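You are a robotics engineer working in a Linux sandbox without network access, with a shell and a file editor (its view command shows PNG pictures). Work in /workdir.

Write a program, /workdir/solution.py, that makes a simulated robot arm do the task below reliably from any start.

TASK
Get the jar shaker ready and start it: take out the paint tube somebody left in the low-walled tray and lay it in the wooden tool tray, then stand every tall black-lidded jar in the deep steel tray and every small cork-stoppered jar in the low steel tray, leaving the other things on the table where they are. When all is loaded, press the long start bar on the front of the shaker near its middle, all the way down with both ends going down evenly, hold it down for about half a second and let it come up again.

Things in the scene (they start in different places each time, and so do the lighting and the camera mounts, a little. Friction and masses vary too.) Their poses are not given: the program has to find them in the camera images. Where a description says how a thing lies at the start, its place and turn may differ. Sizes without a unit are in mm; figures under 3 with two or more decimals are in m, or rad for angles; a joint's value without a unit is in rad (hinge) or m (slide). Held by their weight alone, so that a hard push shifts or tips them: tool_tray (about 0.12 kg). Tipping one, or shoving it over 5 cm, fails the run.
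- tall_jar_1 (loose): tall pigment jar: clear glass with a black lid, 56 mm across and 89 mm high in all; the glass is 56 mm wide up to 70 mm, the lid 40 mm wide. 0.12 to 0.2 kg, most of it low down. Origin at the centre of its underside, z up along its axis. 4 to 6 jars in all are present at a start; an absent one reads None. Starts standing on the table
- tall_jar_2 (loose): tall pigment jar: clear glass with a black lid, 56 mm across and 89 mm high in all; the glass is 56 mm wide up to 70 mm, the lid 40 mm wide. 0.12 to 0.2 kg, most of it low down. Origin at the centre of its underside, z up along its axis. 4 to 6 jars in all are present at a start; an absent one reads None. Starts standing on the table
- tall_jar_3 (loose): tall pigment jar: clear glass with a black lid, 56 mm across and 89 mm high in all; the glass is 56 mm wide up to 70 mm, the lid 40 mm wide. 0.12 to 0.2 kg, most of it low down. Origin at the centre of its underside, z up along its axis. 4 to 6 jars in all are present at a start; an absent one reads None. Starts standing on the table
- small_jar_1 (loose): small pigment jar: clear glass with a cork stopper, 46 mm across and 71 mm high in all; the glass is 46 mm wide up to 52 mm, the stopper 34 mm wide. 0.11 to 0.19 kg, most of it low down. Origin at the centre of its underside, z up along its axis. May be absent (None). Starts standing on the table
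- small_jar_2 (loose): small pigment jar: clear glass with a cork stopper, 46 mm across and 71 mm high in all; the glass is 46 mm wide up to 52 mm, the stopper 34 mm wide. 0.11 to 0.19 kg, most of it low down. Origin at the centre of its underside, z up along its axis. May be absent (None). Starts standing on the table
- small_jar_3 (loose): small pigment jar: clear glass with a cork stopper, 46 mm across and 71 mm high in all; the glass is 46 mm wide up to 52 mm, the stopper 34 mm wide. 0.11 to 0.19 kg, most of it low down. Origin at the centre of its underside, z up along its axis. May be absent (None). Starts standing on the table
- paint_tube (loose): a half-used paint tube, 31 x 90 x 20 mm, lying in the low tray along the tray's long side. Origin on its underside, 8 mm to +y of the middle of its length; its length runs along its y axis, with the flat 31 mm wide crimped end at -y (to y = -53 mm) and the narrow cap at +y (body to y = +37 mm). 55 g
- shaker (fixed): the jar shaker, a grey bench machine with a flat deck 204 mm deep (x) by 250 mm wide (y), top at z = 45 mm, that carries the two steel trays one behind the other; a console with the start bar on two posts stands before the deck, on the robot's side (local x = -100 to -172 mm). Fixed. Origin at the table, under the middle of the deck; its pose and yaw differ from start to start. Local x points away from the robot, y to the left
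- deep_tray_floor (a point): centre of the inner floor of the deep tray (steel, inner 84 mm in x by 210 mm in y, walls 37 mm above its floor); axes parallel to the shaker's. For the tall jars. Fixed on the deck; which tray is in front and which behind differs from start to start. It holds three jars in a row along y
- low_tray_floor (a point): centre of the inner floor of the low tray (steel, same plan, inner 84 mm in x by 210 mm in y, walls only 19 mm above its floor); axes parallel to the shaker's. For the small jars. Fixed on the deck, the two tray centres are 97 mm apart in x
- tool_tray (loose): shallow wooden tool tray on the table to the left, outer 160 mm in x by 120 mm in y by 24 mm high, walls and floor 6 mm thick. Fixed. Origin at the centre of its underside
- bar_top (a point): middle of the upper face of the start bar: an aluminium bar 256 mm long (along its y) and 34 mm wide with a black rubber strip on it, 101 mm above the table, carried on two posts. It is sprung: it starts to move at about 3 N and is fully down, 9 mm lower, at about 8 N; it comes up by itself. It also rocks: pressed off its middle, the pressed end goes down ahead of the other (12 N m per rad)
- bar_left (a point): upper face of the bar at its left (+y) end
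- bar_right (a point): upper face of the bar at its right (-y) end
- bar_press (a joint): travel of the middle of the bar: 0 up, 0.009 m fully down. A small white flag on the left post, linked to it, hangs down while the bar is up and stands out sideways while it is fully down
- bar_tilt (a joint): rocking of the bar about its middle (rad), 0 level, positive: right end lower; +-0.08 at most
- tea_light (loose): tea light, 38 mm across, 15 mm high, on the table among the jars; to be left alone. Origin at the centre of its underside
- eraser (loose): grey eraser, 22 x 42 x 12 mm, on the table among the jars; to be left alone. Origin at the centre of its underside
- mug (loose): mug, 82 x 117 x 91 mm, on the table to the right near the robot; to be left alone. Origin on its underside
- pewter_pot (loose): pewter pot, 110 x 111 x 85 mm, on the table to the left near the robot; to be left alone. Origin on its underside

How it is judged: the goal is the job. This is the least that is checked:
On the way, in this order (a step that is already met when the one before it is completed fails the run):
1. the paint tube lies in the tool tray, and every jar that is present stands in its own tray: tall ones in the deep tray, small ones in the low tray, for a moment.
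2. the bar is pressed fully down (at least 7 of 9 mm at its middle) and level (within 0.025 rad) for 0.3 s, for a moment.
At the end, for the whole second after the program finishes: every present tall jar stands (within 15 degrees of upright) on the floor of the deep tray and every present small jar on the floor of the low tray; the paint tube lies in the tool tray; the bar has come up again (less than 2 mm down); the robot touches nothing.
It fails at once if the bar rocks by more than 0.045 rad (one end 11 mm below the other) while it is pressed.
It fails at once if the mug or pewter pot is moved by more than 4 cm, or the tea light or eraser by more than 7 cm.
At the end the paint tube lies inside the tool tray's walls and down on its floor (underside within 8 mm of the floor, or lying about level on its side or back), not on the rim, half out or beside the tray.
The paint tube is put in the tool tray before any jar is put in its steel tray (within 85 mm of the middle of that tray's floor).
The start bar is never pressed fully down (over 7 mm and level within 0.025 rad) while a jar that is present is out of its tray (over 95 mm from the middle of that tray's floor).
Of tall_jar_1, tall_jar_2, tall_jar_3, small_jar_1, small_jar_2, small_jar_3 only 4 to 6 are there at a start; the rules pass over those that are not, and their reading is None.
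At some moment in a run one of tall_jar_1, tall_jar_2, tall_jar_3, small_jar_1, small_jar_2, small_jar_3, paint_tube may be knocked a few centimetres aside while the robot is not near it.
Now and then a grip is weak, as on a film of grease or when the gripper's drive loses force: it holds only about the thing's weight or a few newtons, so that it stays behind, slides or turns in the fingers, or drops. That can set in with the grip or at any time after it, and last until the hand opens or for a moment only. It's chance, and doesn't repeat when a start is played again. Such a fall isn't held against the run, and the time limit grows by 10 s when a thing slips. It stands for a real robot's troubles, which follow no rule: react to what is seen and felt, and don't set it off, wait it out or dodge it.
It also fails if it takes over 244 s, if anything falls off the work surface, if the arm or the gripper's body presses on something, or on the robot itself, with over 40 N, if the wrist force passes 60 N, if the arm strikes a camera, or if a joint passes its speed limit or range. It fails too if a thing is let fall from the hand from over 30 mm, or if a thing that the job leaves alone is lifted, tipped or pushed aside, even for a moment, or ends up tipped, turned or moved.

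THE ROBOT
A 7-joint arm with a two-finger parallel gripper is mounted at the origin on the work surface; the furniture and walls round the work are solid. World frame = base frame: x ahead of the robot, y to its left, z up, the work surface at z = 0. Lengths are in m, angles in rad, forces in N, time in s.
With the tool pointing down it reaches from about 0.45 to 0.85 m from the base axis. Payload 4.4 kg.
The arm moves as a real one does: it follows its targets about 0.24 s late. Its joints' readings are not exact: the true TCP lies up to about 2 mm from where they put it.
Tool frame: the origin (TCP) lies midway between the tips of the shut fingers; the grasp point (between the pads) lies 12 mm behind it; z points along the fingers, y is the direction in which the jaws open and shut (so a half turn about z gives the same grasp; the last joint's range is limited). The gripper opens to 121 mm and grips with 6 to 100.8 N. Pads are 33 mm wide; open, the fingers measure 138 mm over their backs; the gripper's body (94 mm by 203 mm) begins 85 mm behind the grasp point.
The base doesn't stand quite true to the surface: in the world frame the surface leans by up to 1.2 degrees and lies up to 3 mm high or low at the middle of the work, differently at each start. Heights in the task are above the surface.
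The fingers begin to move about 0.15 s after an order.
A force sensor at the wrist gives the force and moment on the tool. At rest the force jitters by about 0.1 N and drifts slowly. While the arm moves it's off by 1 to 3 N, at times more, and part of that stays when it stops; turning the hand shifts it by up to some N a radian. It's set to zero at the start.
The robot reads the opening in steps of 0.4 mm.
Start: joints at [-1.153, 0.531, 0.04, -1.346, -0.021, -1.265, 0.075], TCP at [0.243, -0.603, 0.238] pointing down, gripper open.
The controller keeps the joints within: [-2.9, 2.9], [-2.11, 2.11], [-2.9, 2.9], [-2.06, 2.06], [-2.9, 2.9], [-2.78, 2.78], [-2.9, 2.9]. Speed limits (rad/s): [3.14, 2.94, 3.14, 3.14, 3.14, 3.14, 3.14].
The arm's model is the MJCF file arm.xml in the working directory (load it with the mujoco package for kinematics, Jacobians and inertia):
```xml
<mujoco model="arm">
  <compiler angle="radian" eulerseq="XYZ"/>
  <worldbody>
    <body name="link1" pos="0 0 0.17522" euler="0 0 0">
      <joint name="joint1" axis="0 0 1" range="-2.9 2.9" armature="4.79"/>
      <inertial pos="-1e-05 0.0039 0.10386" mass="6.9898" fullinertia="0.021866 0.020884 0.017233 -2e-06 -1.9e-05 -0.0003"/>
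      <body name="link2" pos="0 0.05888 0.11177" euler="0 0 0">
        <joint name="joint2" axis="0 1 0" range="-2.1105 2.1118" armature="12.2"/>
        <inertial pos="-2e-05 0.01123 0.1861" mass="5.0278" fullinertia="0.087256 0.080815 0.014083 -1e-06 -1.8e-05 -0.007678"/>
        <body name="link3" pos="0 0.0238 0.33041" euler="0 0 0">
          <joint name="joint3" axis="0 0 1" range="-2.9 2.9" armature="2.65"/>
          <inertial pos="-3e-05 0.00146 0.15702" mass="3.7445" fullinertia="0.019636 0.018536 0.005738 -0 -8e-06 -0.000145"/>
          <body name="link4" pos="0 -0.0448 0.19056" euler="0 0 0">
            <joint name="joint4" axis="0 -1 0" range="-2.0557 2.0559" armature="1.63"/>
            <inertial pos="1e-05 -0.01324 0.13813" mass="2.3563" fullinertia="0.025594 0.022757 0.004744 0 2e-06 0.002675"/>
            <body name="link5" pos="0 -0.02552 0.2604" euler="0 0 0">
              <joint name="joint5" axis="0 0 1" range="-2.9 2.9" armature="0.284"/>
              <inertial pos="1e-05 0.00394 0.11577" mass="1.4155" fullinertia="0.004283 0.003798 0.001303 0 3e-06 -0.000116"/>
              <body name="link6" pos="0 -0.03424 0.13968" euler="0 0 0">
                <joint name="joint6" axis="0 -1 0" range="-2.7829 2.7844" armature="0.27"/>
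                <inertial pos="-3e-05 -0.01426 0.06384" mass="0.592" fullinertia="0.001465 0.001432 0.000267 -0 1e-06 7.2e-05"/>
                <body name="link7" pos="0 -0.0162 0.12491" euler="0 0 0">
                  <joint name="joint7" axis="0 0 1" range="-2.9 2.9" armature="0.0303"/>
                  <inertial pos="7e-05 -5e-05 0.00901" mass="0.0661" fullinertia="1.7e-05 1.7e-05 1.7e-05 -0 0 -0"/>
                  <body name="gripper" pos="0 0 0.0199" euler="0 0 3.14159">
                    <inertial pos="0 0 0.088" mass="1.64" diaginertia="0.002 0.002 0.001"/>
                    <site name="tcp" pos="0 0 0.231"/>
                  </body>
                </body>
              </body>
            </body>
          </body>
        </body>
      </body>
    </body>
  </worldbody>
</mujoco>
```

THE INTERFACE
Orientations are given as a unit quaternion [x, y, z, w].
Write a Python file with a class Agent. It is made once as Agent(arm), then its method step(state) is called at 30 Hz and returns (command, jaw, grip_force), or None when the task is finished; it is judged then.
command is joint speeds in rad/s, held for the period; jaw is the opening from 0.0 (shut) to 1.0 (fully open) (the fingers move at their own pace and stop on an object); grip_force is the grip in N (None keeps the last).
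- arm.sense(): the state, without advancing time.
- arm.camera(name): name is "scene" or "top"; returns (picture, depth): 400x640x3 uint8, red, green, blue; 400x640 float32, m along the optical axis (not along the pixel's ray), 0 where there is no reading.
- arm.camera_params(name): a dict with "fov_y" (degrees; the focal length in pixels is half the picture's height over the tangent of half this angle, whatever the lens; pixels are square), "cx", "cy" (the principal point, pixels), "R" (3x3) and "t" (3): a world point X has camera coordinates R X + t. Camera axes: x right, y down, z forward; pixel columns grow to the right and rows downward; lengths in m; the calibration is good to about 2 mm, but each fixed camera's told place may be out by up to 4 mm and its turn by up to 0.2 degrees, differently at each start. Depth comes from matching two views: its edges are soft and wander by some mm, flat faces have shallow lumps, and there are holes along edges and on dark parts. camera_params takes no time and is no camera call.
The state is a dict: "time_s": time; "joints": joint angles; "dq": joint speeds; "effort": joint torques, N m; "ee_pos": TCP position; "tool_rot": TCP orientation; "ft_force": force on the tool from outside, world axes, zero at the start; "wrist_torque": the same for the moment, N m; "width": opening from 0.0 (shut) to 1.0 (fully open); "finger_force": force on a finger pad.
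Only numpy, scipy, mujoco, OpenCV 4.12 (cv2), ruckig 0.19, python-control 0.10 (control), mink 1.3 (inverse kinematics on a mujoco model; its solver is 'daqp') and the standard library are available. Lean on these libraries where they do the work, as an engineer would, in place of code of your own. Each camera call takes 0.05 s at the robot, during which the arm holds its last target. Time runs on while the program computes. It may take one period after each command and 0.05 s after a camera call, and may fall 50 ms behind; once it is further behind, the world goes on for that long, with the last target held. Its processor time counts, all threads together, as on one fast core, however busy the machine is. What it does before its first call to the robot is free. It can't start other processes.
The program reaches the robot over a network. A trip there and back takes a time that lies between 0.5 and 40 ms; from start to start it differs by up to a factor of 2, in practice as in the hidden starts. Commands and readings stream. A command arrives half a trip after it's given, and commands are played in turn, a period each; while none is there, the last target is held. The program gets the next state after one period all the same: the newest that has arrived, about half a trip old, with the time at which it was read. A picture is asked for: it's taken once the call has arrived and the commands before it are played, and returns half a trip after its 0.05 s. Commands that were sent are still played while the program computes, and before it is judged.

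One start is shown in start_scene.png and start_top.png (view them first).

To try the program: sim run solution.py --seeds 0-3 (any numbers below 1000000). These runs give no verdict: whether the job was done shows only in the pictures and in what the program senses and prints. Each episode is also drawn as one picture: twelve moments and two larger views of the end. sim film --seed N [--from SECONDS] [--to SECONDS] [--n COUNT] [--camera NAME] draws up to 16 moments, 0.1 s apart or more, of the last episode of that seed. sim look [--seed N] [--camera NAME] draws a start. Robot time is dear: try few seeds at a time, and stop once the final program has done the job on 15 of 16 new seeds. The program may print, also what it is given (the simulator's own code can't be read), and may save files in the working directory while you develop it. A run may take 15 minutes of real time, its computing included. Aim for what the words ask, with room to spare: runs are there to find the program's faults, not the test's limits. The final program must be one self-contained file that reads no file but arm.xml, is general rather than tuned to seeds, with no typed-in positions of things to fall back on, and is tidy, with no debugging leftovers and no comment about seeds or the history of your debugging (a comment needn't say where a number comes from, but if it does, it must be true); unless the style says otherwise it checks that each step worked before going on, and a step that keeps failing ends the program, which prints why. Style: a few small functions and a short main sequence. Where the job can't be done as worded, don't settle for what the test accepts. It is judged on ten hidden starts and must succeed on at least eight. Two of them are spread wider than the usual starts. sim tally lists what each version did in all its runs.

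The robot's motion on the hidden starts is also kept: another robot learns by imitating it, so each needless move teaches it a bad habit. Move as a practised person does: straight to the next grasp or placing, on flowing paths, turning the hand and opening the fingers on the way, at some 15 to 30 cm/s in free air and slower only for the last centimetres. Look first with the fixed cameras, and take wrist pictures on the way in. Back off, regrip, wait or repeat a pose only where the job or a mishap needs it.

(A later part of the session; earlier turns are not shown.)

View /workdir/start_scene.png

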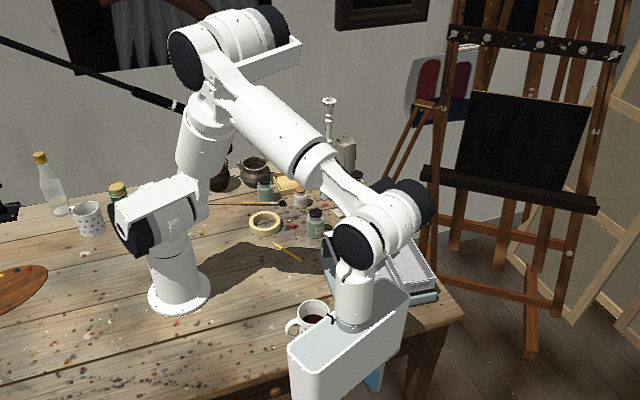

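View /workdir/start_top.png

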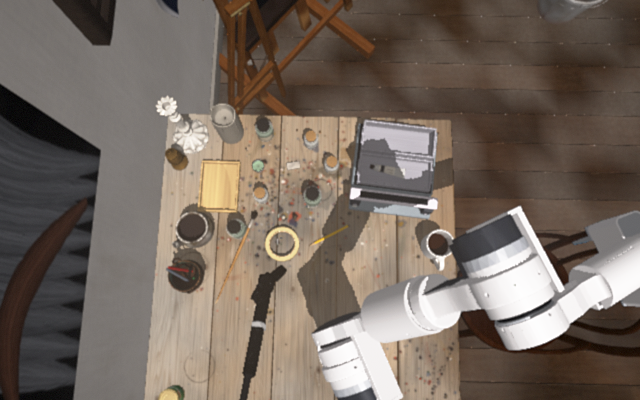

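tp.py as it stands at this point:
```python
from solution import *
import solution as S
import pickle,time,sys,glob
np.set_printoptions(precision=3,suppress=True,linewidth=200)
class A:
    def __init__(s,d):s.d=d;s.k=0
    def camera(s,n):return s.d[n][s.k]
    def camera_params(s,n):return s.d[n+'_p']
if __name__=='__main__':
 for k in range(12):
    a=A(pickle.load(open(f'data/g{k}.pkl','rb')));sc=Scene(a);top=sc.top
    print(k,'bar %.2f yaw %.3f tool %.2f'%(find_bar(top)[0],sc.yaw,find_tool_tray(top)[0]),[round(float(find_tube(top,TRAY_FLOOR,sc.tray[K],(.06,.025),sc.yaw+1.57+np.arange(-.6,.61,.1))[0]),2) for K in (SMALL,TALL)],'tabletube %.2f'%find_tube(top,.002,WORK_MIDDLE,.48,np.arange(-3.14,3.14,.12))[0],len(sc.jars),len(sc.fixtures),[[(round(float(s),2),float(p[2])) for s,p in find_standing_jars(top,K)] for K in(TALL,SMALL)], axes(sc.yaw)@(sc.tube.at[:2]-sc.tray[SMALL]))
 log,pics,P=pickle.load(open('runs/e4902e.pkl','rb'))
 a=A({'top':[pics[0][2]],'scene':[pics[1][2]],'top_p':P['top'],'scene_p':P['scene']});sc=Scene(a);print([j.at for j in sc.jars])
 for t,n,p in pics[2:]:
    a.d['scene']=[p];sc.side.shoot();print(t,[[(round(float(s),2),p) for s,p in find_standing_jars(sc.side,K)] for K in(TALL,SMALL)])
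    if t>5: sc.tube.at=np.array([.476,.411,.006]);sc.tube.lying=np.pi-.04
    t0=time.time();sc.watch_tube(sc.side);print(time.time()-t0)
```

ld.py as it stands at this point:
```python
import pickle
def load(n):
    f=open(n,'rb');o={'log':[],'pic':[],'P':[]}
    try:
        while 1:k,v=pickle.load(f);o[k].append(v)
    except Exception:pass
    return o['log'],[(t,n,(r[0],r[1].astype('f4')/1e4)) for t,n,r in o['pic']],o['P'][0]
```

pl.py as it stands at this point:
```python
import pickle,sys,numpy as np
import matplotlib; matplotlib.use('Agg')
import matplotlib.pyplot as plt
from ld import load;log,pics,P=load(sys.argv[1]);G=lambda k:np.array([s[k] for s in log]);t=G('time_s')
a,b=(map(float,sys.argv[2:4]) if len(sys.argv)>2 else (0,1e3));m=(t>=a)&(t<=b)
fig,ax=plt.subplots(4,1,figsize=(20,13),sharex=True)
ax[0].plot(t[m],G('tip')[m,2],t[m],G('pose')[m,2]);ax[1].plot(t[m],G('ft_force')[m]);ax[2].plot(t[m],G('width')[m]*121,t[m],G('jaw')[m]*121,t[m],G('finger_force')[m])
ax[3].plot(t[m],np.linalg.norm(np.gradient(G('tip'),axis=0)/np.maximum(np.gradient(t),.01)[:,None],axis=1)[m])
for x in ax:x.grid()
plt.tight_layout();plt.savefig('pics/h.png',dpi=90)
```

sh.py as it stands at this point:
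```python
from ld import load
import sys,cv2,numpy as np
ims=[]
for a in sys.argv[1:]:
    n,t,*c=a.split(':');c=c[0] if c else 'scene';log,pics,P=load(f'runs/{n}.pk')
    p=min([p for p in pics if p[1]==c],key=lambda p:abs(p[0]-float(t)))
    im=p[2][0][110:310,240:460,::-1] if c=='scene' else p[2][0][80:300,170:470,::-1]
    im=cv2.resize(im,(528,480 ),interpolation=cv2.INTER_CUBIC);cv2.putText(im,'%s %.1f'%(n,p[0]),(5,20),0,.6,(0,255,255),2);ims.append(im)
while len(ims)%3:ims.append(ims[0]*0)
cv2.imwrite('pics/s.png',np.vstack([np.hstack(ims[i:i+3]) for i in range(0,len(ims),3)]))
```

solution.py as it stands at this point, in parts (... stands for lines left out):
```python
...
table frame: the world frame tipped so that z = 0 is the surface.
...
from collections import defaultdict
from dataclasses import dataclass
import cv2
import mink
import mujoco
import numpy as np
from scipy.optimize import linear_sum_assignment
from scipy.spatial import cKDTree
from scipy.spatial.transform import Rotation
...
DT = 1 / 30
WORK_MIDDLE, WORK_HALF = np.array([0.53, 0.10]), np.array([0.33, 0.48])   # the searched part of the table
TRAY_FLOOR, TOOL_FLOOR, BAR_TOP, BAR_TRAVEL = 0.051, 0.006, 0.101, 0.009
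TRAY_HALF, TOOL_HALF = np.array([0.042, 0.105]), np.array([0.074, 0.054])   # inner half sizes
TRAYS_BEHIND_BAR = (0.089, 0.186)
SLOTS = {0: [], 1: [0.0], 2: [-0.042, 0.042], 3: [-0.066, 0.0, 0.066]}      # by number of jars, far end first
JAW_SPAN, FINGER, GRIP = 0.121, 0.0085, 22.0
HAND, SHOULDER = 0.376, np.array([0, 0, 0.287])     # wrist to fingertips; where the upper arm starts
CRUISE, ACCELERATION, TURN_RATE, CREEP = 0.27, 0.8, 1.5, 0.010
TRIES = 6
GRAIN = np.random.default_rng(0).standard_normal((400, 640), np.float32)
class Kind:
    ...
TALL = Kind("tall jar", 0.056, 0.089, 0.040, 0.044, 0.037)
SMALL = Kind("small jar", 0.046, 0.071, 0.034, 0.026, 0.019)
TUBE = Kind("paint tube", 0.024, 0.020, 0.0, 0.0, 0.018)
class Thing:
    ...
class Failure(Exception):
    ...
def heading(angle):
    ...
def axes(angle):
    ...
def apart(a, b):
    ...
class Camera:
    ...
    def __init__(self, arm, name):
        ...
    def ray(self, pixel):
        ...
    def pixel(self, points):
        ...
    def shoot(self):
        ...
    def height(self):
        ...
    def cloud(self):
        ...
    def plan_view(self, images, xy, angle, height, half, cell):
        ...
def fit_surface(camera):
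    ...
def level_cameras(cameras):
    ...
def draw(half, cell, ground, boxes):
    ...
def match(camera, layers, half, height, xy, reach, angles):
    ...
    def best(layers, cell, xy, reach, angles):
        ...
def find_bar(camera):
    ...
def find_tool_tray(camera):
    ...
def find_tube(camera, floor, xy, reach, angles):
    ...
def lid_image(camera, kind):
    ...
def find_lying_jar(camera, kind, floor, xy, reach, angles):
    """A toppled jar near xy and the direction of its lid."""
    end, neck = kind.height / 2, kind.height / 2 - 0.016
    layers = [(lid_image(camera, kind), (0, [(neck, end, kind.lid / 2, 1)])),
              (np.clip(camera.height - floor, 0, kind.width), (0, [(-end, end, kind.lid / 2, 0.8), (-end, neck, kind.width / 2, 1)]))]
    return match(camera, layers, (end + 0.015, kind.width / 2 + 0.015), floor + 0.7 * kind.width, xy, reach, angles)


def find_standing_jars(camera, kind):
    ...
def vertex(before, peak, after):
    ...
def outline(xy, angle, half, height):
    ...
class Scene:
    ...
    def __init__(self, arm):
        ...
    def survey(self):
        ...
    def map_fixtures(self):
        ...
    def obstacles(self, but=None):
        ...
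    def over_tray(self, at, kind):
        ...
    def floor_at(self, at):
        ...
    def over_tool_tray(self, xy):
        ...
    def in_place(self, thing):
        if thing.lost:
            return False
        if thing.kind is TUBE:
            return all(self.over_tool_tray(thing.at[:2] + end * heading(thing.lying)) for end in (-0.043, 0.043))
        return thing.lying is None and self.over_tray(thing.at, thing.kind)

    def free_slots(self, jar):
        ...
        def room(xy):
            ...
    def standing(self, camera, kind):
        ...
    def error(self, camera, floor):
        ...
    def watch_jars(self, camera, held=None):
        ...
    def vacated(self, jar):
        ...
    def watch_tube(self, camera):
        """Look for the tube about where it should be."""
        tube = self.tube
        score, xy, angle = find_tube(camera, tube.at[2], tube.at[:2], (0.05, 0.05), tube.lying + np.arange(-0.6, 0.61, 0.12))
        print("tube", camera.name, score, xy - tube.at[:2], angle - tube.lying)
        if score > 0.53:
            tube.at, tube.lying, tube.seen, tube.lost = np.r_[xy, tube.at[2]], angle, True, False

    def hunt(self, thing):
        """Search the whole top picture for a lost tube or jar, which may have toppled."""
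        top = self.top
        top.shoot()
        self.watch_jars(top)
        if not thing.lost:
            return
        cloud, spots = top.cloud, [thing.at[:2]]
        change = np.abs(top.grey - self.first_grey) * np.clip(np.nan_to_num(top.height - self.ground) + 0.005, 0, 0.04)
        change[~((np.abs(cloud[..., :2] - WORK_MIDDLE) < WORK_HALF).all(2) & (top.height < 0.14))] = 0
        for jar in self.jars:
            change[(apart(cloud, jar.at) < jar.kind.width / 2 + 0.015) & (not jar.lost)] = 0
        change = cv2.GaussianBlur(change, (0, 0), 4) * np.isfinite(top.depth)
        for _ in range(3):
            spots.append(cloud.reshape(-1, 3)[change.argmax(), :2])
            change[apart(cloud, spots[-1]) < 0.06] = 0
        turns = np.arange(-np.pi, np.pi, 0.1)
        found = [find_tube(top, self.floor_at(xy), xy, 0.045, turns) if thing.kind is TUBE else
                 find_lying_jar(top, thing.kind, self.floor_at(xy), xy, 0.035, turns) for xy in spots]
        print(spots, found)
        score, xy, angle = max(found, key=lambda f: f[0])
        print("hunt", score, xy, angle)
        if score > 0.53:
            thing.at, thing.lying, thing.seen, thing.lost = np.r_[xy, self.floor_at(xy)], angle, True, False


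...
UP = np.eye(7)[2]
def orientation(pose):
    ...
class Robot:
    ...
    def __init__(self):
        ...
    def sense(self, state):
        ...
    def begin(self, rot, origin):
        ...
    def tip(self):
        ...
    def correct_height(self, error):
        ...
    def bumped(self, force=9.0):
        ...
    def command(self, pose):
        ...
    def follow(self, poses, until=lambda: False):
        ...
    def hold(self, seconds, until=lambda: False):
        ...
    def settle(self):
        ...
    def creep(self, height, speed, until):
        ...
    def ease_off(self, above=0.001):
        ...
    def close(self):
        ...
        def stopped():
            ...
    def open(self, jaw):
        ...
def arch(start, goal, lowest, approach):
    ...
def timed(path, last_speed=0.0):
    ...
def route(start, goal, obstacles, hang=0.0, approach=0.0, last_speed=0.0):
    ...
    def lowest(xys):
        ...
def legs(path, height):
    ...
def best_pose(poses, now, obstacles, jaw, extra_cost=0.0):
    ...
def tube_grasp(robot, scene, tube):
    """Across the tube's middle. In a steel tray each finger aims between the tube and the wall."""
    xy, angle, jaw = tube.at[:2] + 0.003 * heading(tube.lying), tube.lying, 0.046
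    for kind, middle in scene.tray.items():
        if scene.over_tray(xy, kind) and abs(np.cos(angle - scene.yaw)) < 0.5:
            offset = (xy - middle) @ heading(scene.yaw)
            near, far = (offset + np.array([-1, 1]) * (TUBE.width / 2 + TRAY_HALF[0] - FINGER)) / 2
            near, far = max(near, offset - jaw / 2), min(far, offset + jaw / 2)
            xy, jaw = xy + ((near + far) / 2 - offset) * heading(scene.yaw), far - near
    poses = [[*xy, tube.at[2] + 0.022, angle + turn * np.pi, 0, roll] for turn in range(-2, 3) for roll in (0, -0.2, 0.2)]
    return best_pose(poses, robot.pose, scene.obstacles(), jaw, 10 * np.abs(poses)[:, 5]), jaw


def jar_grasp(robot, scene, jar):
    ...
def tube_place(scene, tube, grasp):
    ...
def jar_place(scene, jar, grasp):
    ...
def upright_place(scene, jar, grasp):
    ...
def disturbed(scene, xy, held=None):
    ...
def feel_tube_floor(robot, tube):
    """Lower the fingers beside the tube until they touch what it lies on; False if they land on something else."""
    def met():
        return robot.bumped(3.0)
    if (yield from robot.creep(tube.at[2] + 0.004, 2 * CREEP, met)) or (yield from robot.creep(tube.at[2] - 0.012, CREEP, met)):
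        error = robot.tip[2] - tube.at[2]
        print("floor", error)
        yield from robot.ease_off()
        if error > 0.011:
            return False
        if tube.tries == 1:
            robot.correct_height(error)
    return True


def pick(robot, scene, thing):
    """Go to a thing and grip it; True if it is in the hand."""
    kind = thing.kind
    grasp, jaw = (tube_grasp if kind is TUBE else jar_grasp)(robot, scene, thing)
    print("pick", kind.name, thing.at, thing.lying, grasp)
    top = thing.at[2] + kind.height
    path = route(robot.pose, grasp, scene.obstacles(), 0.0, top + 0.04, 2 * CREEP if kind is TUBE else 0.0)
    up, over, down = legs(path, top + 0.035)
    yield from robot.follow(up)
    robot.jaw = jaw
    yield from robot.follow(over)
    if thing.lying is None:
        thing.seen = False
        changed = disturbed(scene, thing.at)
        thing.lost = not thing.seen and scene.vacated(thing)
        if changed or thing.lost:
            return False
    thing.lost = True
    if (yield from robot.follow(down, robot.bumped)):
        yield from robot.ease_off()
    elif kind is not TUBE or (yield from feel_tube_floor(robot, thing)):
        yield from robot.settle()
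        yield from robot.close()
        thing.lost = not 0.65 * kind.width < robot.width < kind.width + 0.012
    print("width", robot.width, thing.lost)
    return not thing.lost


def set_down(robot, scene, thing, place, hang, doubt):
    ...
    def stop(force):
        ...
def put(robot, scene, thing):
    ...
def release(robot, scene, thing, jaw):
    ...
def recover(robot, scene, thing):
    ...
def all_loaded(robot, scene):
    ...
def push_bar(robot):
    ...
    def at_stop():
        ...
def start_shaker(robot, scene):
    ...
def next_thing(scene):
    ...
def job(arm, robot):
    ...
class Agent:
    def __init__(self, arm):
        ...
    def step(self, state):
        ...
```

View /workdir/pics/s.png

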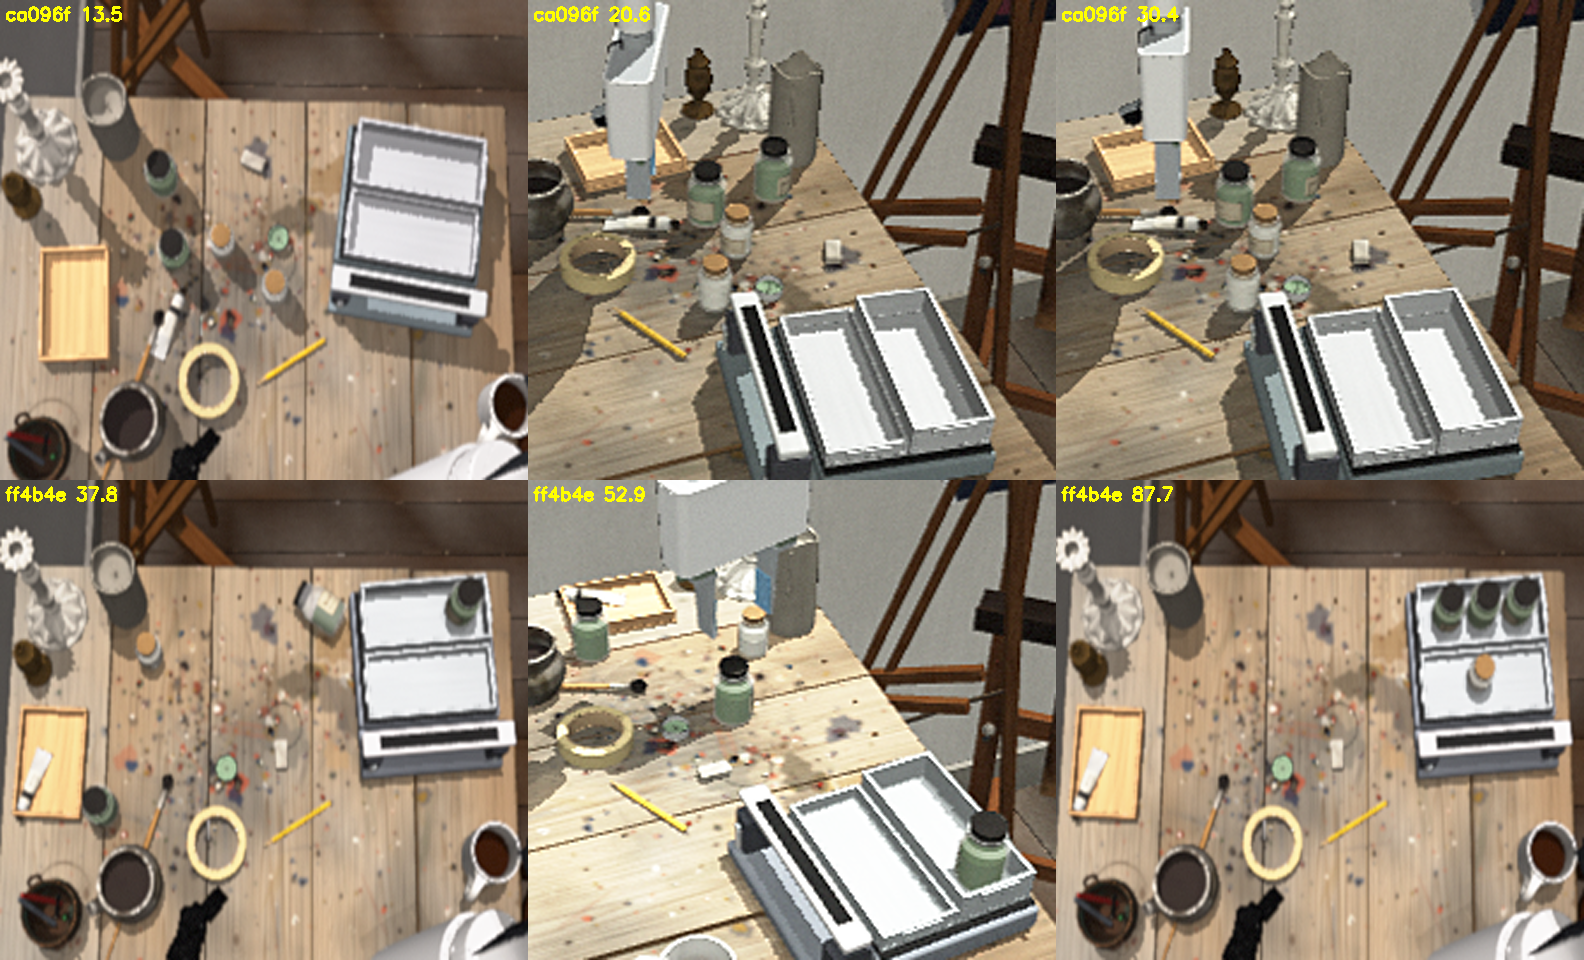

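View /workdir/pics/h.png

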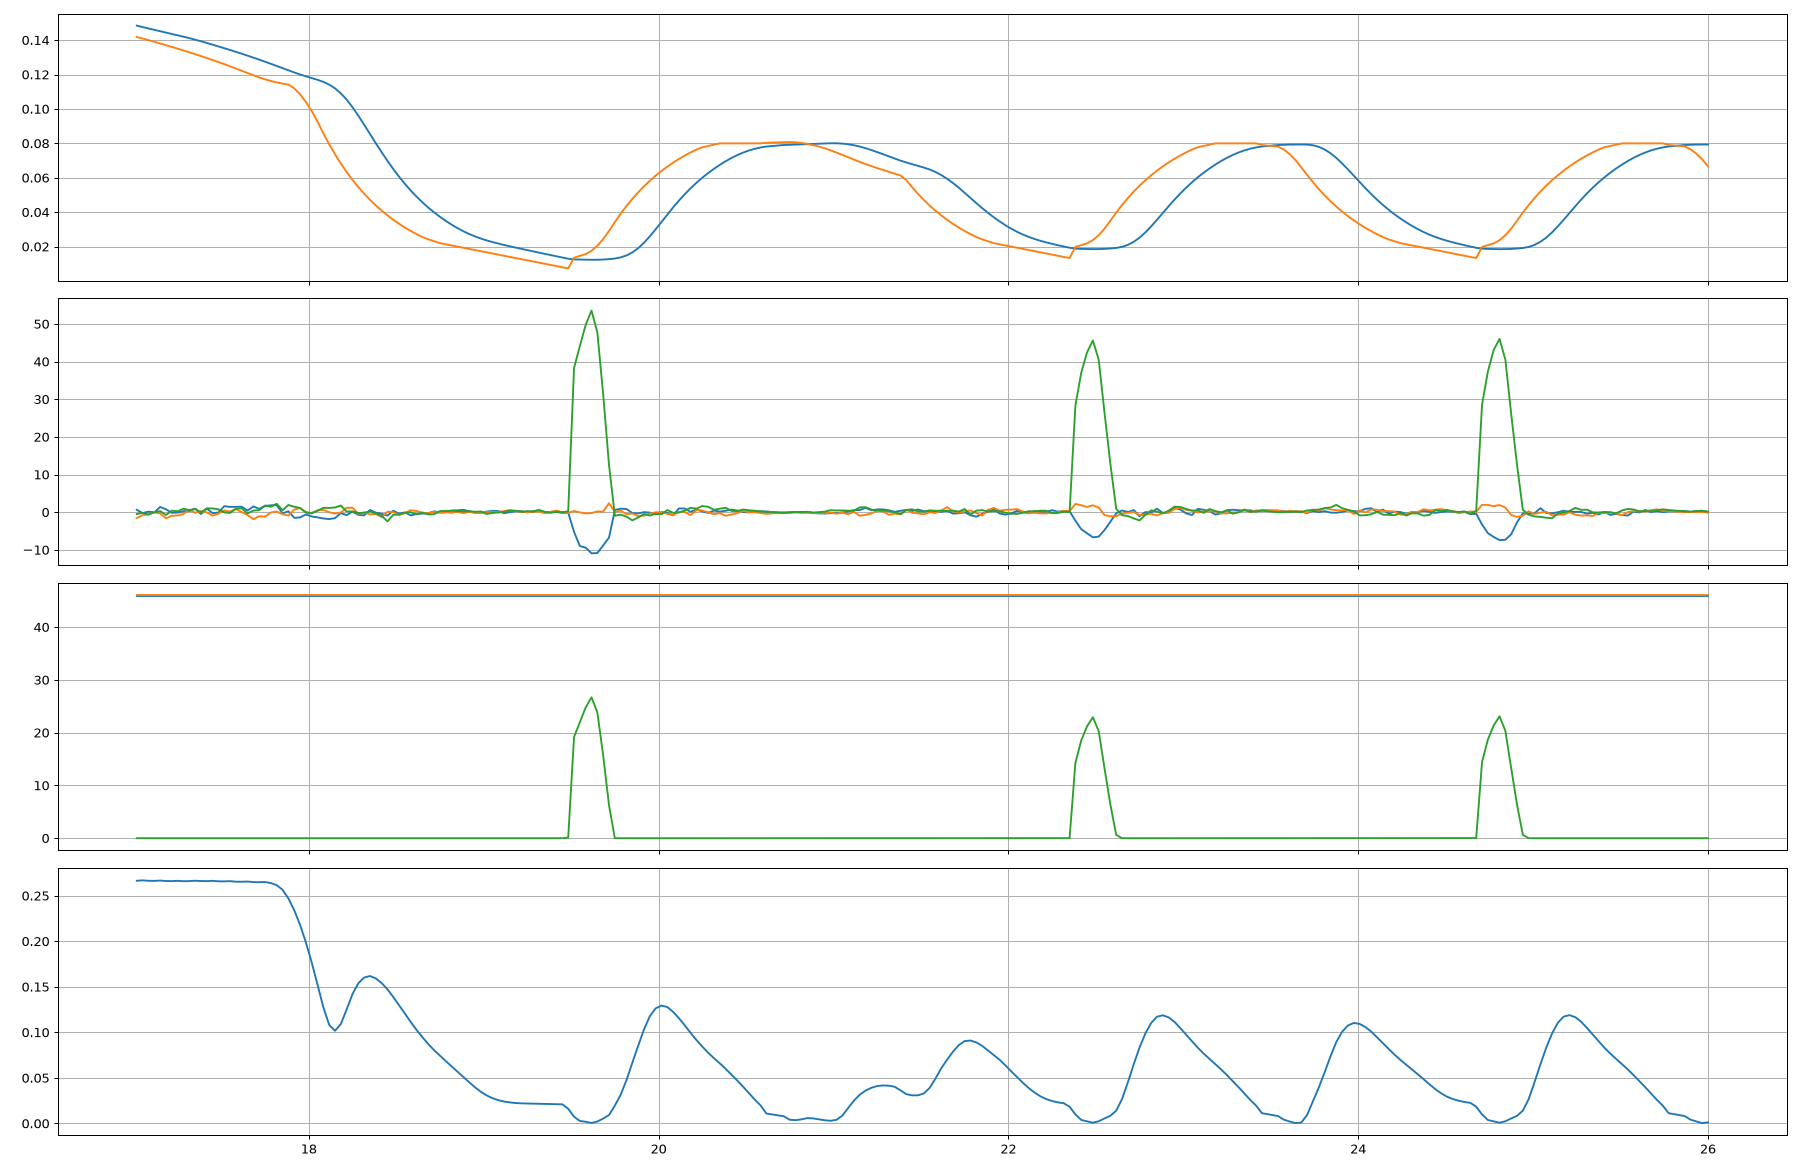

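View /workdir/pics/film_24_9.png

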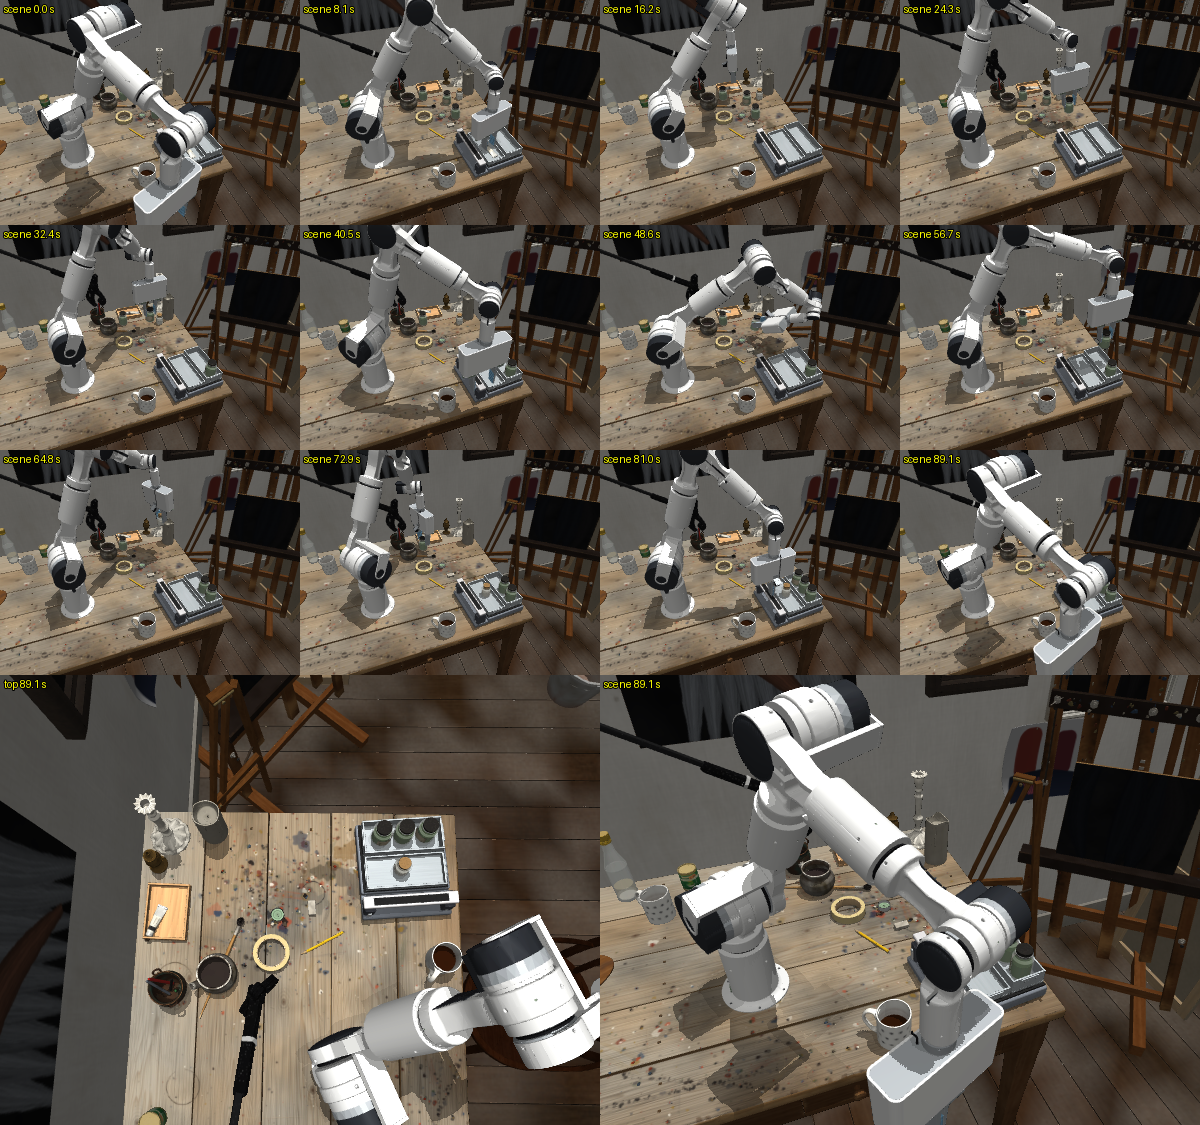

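```bash
cd /workdir; python - <<'E'
s=open('solution.py').read()
def rep(a,b):
    global s
    assert s.count(a)>=1,a
    s=s.replace(a,b)
rep("2 * CREEP","1.5 * CREEP")
rep("for end in (-0.043, 0.043))","for end in (-0.043, 0.027))")
rep("""        if score > 0.53:
            tube.at, tube.lying, tube.seen, tube.lost = np.r_[xy, tube.at[2]], angle, True, False
""","""        if score > 0.53:
            tube.seen, tube.lost = True, False
            if camera is self.top or apart(xy, tube.at) > 0.013 or abs(angle - tube.lying) > 0.25:
                tube.at, tube.lying = np.r_[xy, tube.at[2]], angle
""")
rep('''    """Across the tube's middle. In a steel tray each finger aims between the tube and the wall."""
    xy, angle, jaw = tube.at[:2] + 0.003 * heading(tube.lying), tube.lying, 0.046
''','''    """Across the tube's middle, or beside it if that keeps failing. In a steel tray each finger aims
    between the tube and the wall."""
    along, jaw = [(0.003, 0.046), (0.003, 0.046), (0.016, 0.038), (-0.012, 0.060)][(tube.tries - 1) % 4]
    xy, angle = tube.at[:2] + along * heading(tube.lying), tube.lying
''')
rep('''until they touch what it lies on; False if they land on something else."""''','''until they touch. The first touch of the tray's floor corrects all heights."""''')
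rep("""        if error > 0.011:
            return False
        if tube.tries == 1:
            robot.correct_height(error)
    return True
""","""        if tube.tries == 1 and error < 0.010:
            robot.correct_height(error)
""")
rep("""    elif kind is not TUBE or (yield from feel_tube_floor(robot, thing)):
""","""    else:
        if kind is TUBE:
            yield from feel_tube_floor(robot, thing)
""")
rep("""    layers = [(lid_image(camera, kind), (0, [(neck, end, kind.lid / 2, 1)])),
              (np.clip(camera.height - floor, 0, kind.width), (0, [(-end, end, kind.lid / 2, 0.8), (-end, neck, kind.width / 2, 1)]))]
""","""    lid, glass = (neck, end, kind.lid / 2, 1), (-end, neck, kind.width / 2, 1)
    layers = [(lid_image(camera, kind), (0, [lid])), (-camera.warmth, (0, [glass] if kind is SMALL else [glass, lid])),
              (np.clip(camera.height - floor, 0, kind.width), (0, [glass, lid]))]
""")
open('solution.py','w').write(s)
E
python - <<'E' | sed 's/array//g'
from tp import *
from ld import load
log,pics,P=load('runs/ff4b4e.pk')
a=A({'top':[pics[0][2]],'scene':[pics[1][2]],'top_p':P['top'],'scene_p':P['scene']});sc=Scene(a)
for t,n,p in pics:
    a.d[n]=[p];c=sc.top if n=='top' else sc.side;c.shoot();print(round(t,1),n,[(round(float(f),2),x) for f,x in sc.standing(c,SMALL)])
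    if abs(t-37.8)<.1:
        print(find_lying_jar(c,TALL,0,np.array([.65,.03]),.035,np.arange(-3.14,3.14,.1)))
        v=c.plan_view([p[0]],np.array([.655,.025]),0,.04,(.07,.07),.0003)[0];cv2.imwrite('pics/s.png',v[::-1,::-1,::-1])
E
```

View /workdir/pics/s.png

```text
0.0 top [(0.85, ([0.586, 0.33 , 0.   ]))]
0.0 scene []
6.7 scene [(0.66, ([0.581, 0.341, 0.   ]))]
15.0 scene [(0.65, ([0.581, 0.341, 0.   ]))]
17.6 scene []
20.9 scene []
21.6 scene []
26.9 top [(0.85, ([0.586, 0.33 , 0.   ]))]
30.0 scene []
34.3 scene [(0.66, ([0.581, 0.341, 0.   ]))]
37.8 top [(0.85, ([0.586, 0.331, 0.   ]))]
(np.float32(0.6911904), ([0.648, 0.027]), np.float64(1.0300000000000036))
49.9 top [(0.85, ([0.586, 0.33 , 0.   ]))]
52.9 scene [(0.63, ([0.581, 0.341, 0.   ]))]
56.7 scene [(0.66, ([0.581, 0.342, 0.   ]))]
58.4 top [(0.85, ([0.586, 0.33 , 0.   ]))]
61.9 scene [(0.67, ([0.581, 0.341, 0.   ]))]
66.9 scene []
68.5 top []
72.0 scene [(0.83, ([ 0.535, -0.151,  0.051]))]
76.8 scene [(0.84, ([ 0.535, -0.151,  0.051]))]
78.5 top [(0.79, ([ 0.538, -0.159,  0.051]))]
79.4 scene [(0.85, ([ 0.535, -0.151,  0.051]))]
87.7 top [(0.95, ([ 0.54 , -0.157,  0.051]))]
```

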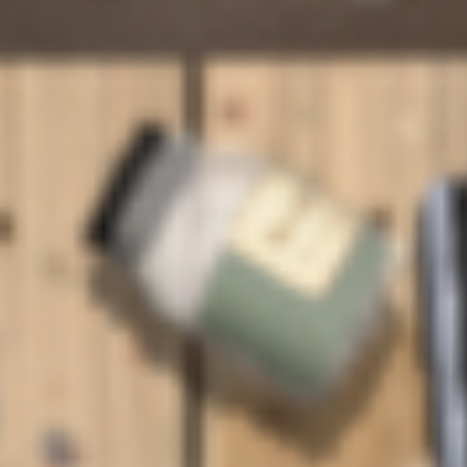

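```bash
cd /workdir; python pl.py runs/ff4b4e.pk 61 70.5; python sh.py ff4b4e:15 ff4b4e:21.6 ff4b4e:26.9:top ff4b4e:61.9 ff4b4e:66.9 ff4b4e:72
```

View /workdir/pics/h.png

View /workdir/pics/s.png

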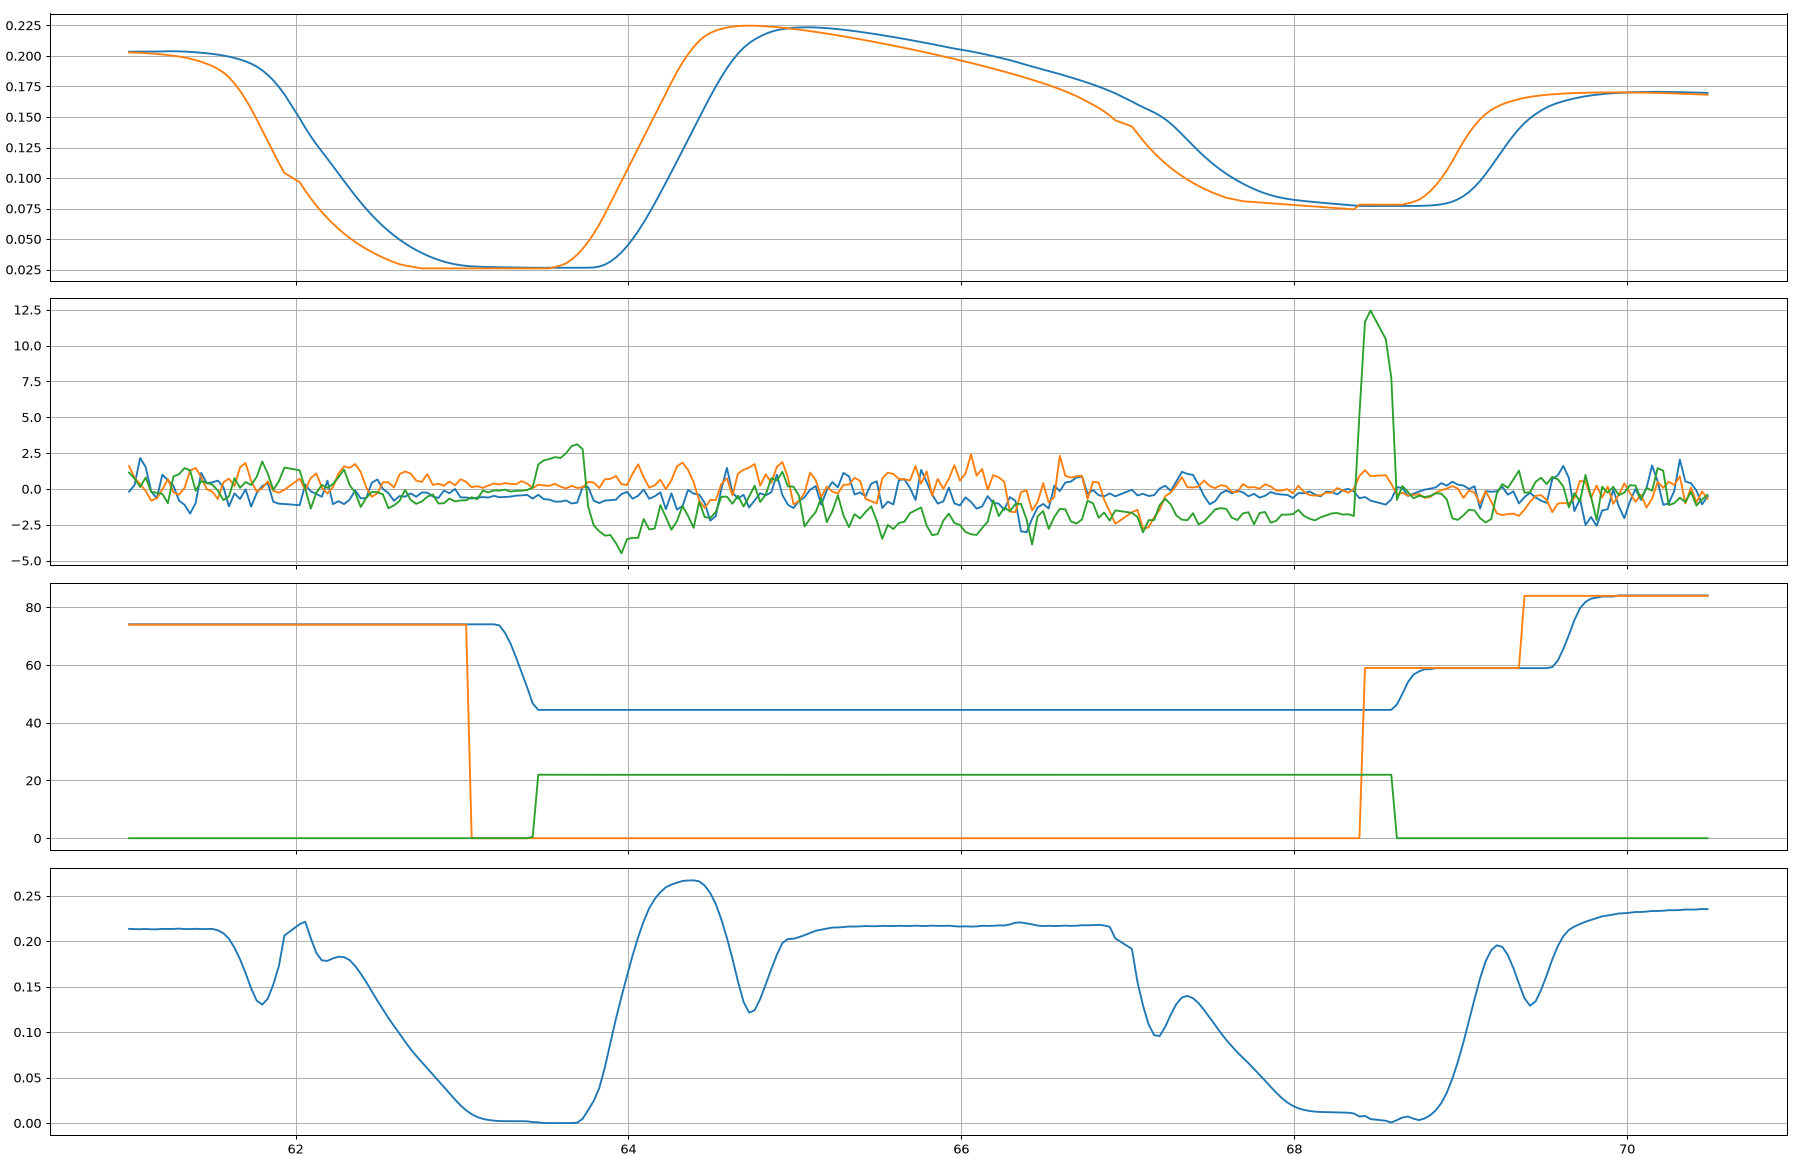

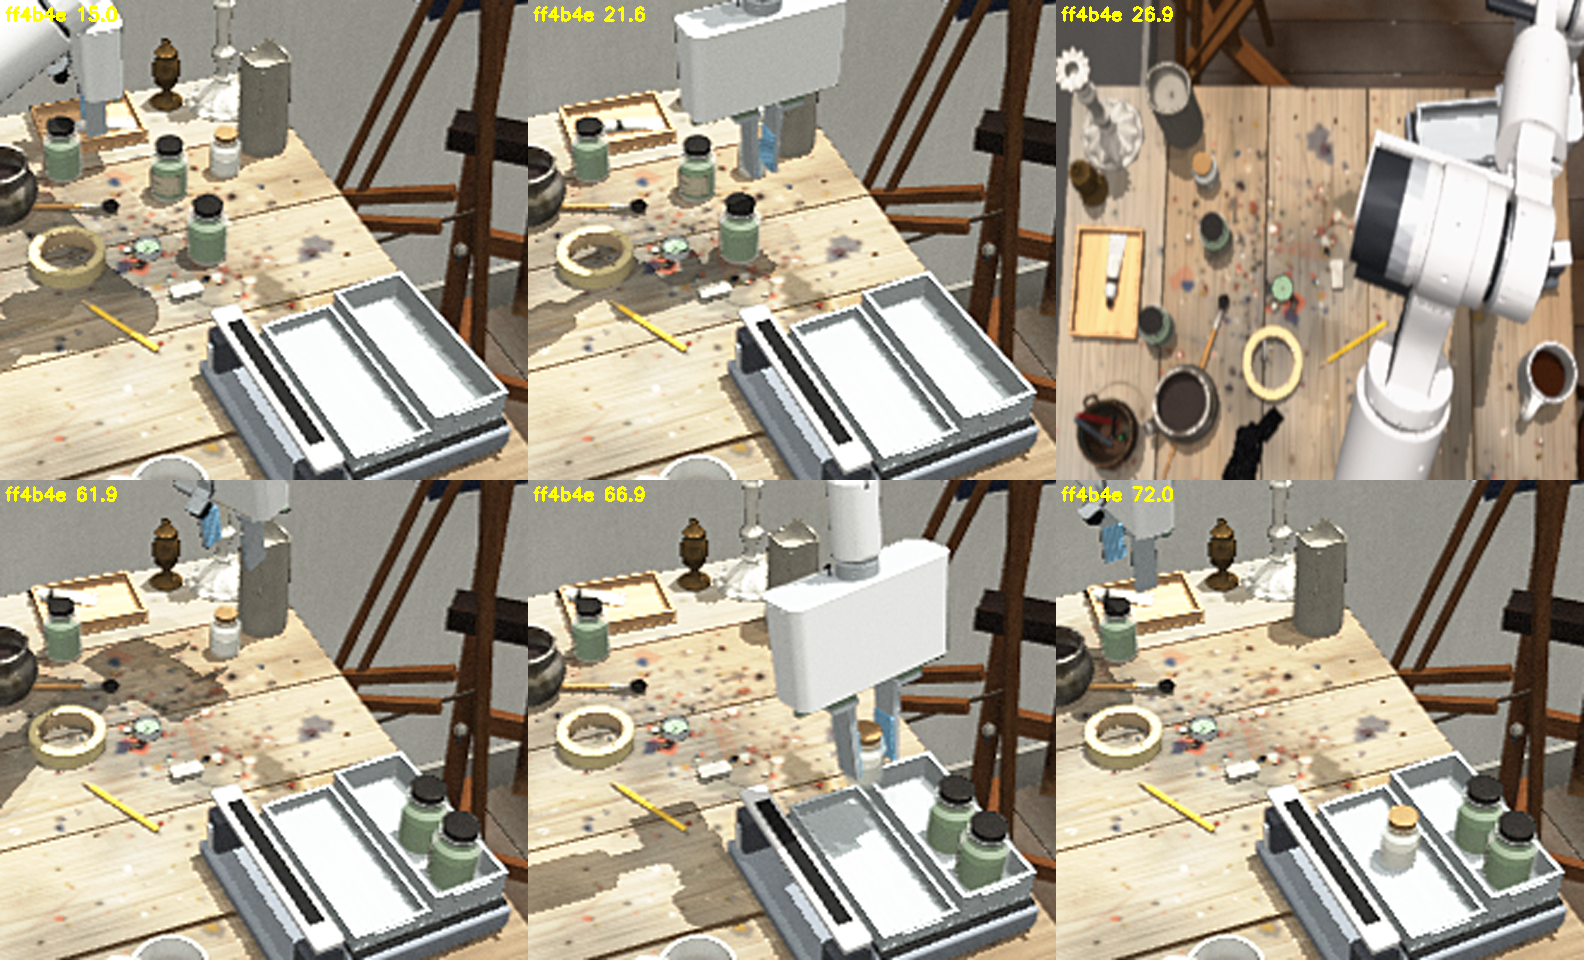

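```bash
cd /workdir; sed -i 's/kind.height \/ 2 - 0.016/kind.height \/ 2 - 0.013/' solution.py
cat > mkinj.sh <<'E'
(cat solution.py harness.py; echo "EVENTS=$2"; cat inject.py) > $1
E
sh mkinj.sh i1.py "{0:('dist',.42,6),2:('topple',.9),5:('dist',.05,6)}"
sh mkinj.sh i2.py "{0:('dist',.06,6),3:('dist',.10,6),5:('tick',9,2)}"
(sim run i1.py --seeds 11 > o1.txt; sim run i2.py --seeds 10 > o2.txt); cat o1.txt o2.txt| sed 's/array//g;s/np.float..//g'| grep -v "moved \[\]\|tube top"
```

```text
seed 11: stopped at 78.88 s: the force at the wrist passed 60 N (78.88 s, 4.08 s of it while the program computed)
  peaks (forces smoothed over 0.04 s; joint_speed as a share of its limit): {'wrist_N': 60.6, 'joint_speed': 0.36}
  printed:
    LOG runs/ca096f.pk
    0.0 pick paint tube [ 0.506 -0.134  0.051] 1.5507963267948959 [ 0.504 -0.131  0.073 -1.591  0.     0.     0.   ]
    5.7 floor -0.00315947887295024
    6.2 width 0.024461740422721267 False
    7.4 INJECT ('dist', 0.42, 6) [ 0.499 -0.051  0.166]
    7.9 put True [ 0.079 -0.357  0.156] 0.011860237780713342 [0.408 0.421 0.008 0.05  0.    0.12  0.605]
    7.9 The paint tube slipped.
    8.4 tube scene 0.41296247 [ 0.059 -0.026] 0.6599999999999999
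    12.4 [([ 0.506, -0.134]), ([0.541, 0.035]), ([0.493, 0.072]), ([0.609, 0.029])] [((0.40005854), ([ 0.558, -0.18 ]), (1.7184073464102112)), ((0.64326453), ([0.533, 0.041]), (2.5184073464102115)), ((0.5664406), ([0.534, 0.041]), (2.5184073464102115)), ((0.37352514), ([0.589, 0.084]), (2.7584073464102126))]
    12.4 hunt 0.64326453 [0.533 0.041] 2.5184073464102115
    12.4 pick paint tube [0.533 0.041 0.   ] 2.5184073464102115 [ 0.531  0.043  0.022 -0.623  0.     0.     0.   ]
    18.3 floor 0.0006826260064222746
    18.7 width 0.024091107992073976 False
    22.3 put True [0.    0.    0.001] 0.024091107992073976 [0.408 0.421 0.008 0.05  0.    0.12  0.605]
    22.6 pick small jar [0.426 0.088 0.   ] None [0.426 0.088 0.026 0.15  0.2   0.    0.   ]
    26.1 width 0.04484652410832232 False
    26.1 INJECT topple
    31.7 The small jar slipped.
    32.5 pick small jar [0.404 0.083 0.   ] None [ 0.404  0.083  0.026  0.15   0.2    0.    -0.123]
    34.8 width 0.04484652410832232 False
    38.4 put True [ 0.    -0.    -0.001] 0.04484652410832232 [ 0.493 -0.185  0.077  1.441  0.2    0.     0.   ]
    38.5 moved [([0.537, 0.193, 0.   ])]
    38.7 pick small jar [0.537 0.193 0.   ] None [0.537 0.193 0.026 1.5   0.    0.    0.326]
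    42.5 width 0.04447589167767503 False
    45.7 put True [ 0.    -0.    -0.001] 0.04447589167767503 [ 0.504 -0.101  0.077  1.441  0.     0.     0.   ]
    46.0 pick tall jar [0.473 0.263 0.   ] None [0.473 0.263 0.044 1.5   0.    0.    0.527]
    49.7 width 0.05448296730515191 False
    51.8 INJECT ('dist', 0.05, 6) [ 0.562 -0.079  0.199]
    52.4 put True [-0.001  0.01   0.085] 0.04707031869220607 [ 0.589 -0.197  0.095  1.441  0.     0.     0.   ]
    52.4 The tall jar slipped.
    57.5 [([0.473, 0.263]), ([ 0.568, -0.188]), ([ 0.585, -0.246]), ([0.367, 0.419])] [((0.22990012), ([0.444, 0.285]), (1.4984073464102114)), ((0.58586454), ([ 0.6  , -0.214]), (-1.5915926535897917)), ((0.5854223), ([ 0.6  , -0.214]), (-1.6015926535897917)), ((0.3771799), ([0.397, 0.419]), (-3.151592653589793))]
    57.5 hunt 0.58586454 [ 0.6   -0.214] -1.5915926535897917
    57.5 pick tall jar [ 0.6   -0.214  0.051] -1.5915926535897917 [ 0.6   -0.212  0.075 -1.592  0.25   0.     0.   ]
    63.7 width 0.06300751321003963 False
    64.5 put True [ 0.148 -0.431  0.045] 0.05151790785997358 [ 0.46   0.22   0.048  2.4   -1.15   0.     0.532]
    64.5 The tall jar slipped.
    68.0 put True [0.    0.    0.031] 0.0504060105680317 [ 0.6   -0.212  0.075 -1.592  0.25   0.     0.   ]
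    68.4 pick tall jar [ 0.6   -0.214  0.051] -1.5915926535897917 [ 0.6   -0.212  0.075 -1.592  0.25   0.     0.   ]
    69.9 width 0.08413356175693526 True
    74.2 [([ 0.6  , -0.214]), ([ 0.567, -0.202]), ([ 0.593, -0.265]), ([0.39 , 0.411])] [((0.65008974), ([ 0.595, -0.224]), (-1.5815926535897917)), ((0.647671), ([ 0.595, -0.223]), (-1.5815926535897917)), ((0.59083873), ([ 0.615, -0.237]), (-1.6815926535897918)), ((0.4060624), ([0.426, 0.408]), (3.0484073464102126))]
    74.2 hunt 0.65008974 [ 0.595 -0.224] -1.5815926535897917
    74.2 pick tall jar [ 0.595 -0.224  0.051] -1.5815926535897917 [ 0.595 -0.222  0.075 -1.582  0.35   0.     0.   ]
    78.8 width 0.08413356175693526 True
seed 11 drawn, picture: /workdir/pics/film_26_11.png
1 run
seed 10: ran (30.84 s, 4.68 s of it while the program computed)
  peaks (forces smoothed over 0.04 s; joint_speed as a share of its limit): {'wrist_N': 19.54, 'joint_speed': 0.22}
  printed:
    LOG runs/4384e3.pk
    0.0 pick paint tube [ 0.528 -0.158  0.051] 1.500796326794896 [ 0.529 -0.155  0.073 -1.641  0.     0.     0.   ]
    5.5 floor -6.125045982523225e-05
    5.9 width 0.024091107992073976 False
    8.6 INJECT ('dist', 0.06, 6) [0.515 0.252 0.107]
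    9.1 put True [-0.    -0.012  0.069] 0.011489605350066049 [ 0.511  0.368  0.008 -0.06   0.     0.     0.939]
    9.1 The paint tube slipped.
    10.3 tube scene 0.34600705 [0.014 0.014] -0.030000000000000027
    15.3 [([ 0.528, -0.158]), ([0.515, 0.404]), ([0.578, 0.398]), ([0.465, 0.315])] [((0.35467836), ([ 0.488, -0.189]), (1.7184073464102112)), ((0.7462906), ([0.529, 0.403]), (2.958407346410212)), ((0.6656811), ([0.53 , 0.403]), (2.9684073464102116)), ((0.49370247), ([0.447, 0.354]), (-1.6815926535897918))]
    15.3 hunt 0.7462906 [0.529 0.403] 2.958407346410212
    15.3 pick small jar [0.681 0.107 0.   ] None [ 0.681  0.107  0.026 -1.65   0.     0.     0.023]
    19.1 beyond [0.041 0.048 0.071 0.1   0.038 0.057   nan   nan 0.04    nan   nan   nan]
    24.0 [([0.681, 0.107]), ([0.512, 0.404]), ([0.576, 0.399]), ([0.672, 0.118])] [((0.36917862), ([0.629, 0.108]), (-0.781592653589791)), ((0.36544505), ([0.504, 0.412]), (3.1184073464102124)), ((0.2932882), ([0.554, 0.386]), (-0.5015926535897908)), ((0.39674142), ([0.633, 0.116]), (-0.46159265358979074))]
    24.0 hunt 0.39674142 [0.633 0.116] -0.46159265358979074
    25.8 [([0.681, 0.107]), ([0.515, 0.404]), ([0.576, 0.405]), ([0.681, 0.124])] [((0.3493893), ([0.628, 0.108]), (-0.781592653589791)), ((0.35018304), ([0.504, 0.412]), (3.1184073464102124)), ((0.33193588), ([0.553, 0.38 ]), (-0.4815926535897908)), ((0.35924897), ([0.634, 0.117]), (-0.5015926535897908))]
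    25.8 hunt 0.35924897 [0.634 0.117] -0.5015926535897908
    27.7 [([0.681, 0.107]), ([0.515, 0.406]), ([0.679, 0.121]), ([0.576, 0.399])] [((0.3370625), ([0.628, 0.108]), (-0.781592653589791)), ((0.35499945), ([0.504, 0.412]), (3.1184073464102124)), ((0.3626524), ([0.633, 0.117]), (-0.4815926535897908)), ((0.30727294), ([0.554, 0.384]), (-0.5815926535897908))]
    27.7 hunt 0.3626524 [0.633 0.117] -0.4815926535897908
    29.4 STOPPED cannot find the small jar
    29.4 FINISHED
    29.5 AUDIT tall jar 2 [([-344.0, 515.0], 0.0), ([-230.0, 233.0], 0.0)]
    29.5 AUDIT small jar 3 [([39.0, 373.0], 0.0), ([-62.0, 326.0], 0.0)]
    29.5 AUDIT tube 0.7704611 [0.016 0.035] 3.02 side err [0.005 0.012 0.   ] [0.005 0.012 0.   ]
seed 10 drawn, picture: /workdir/pics/film_27_10.png
1 run
```

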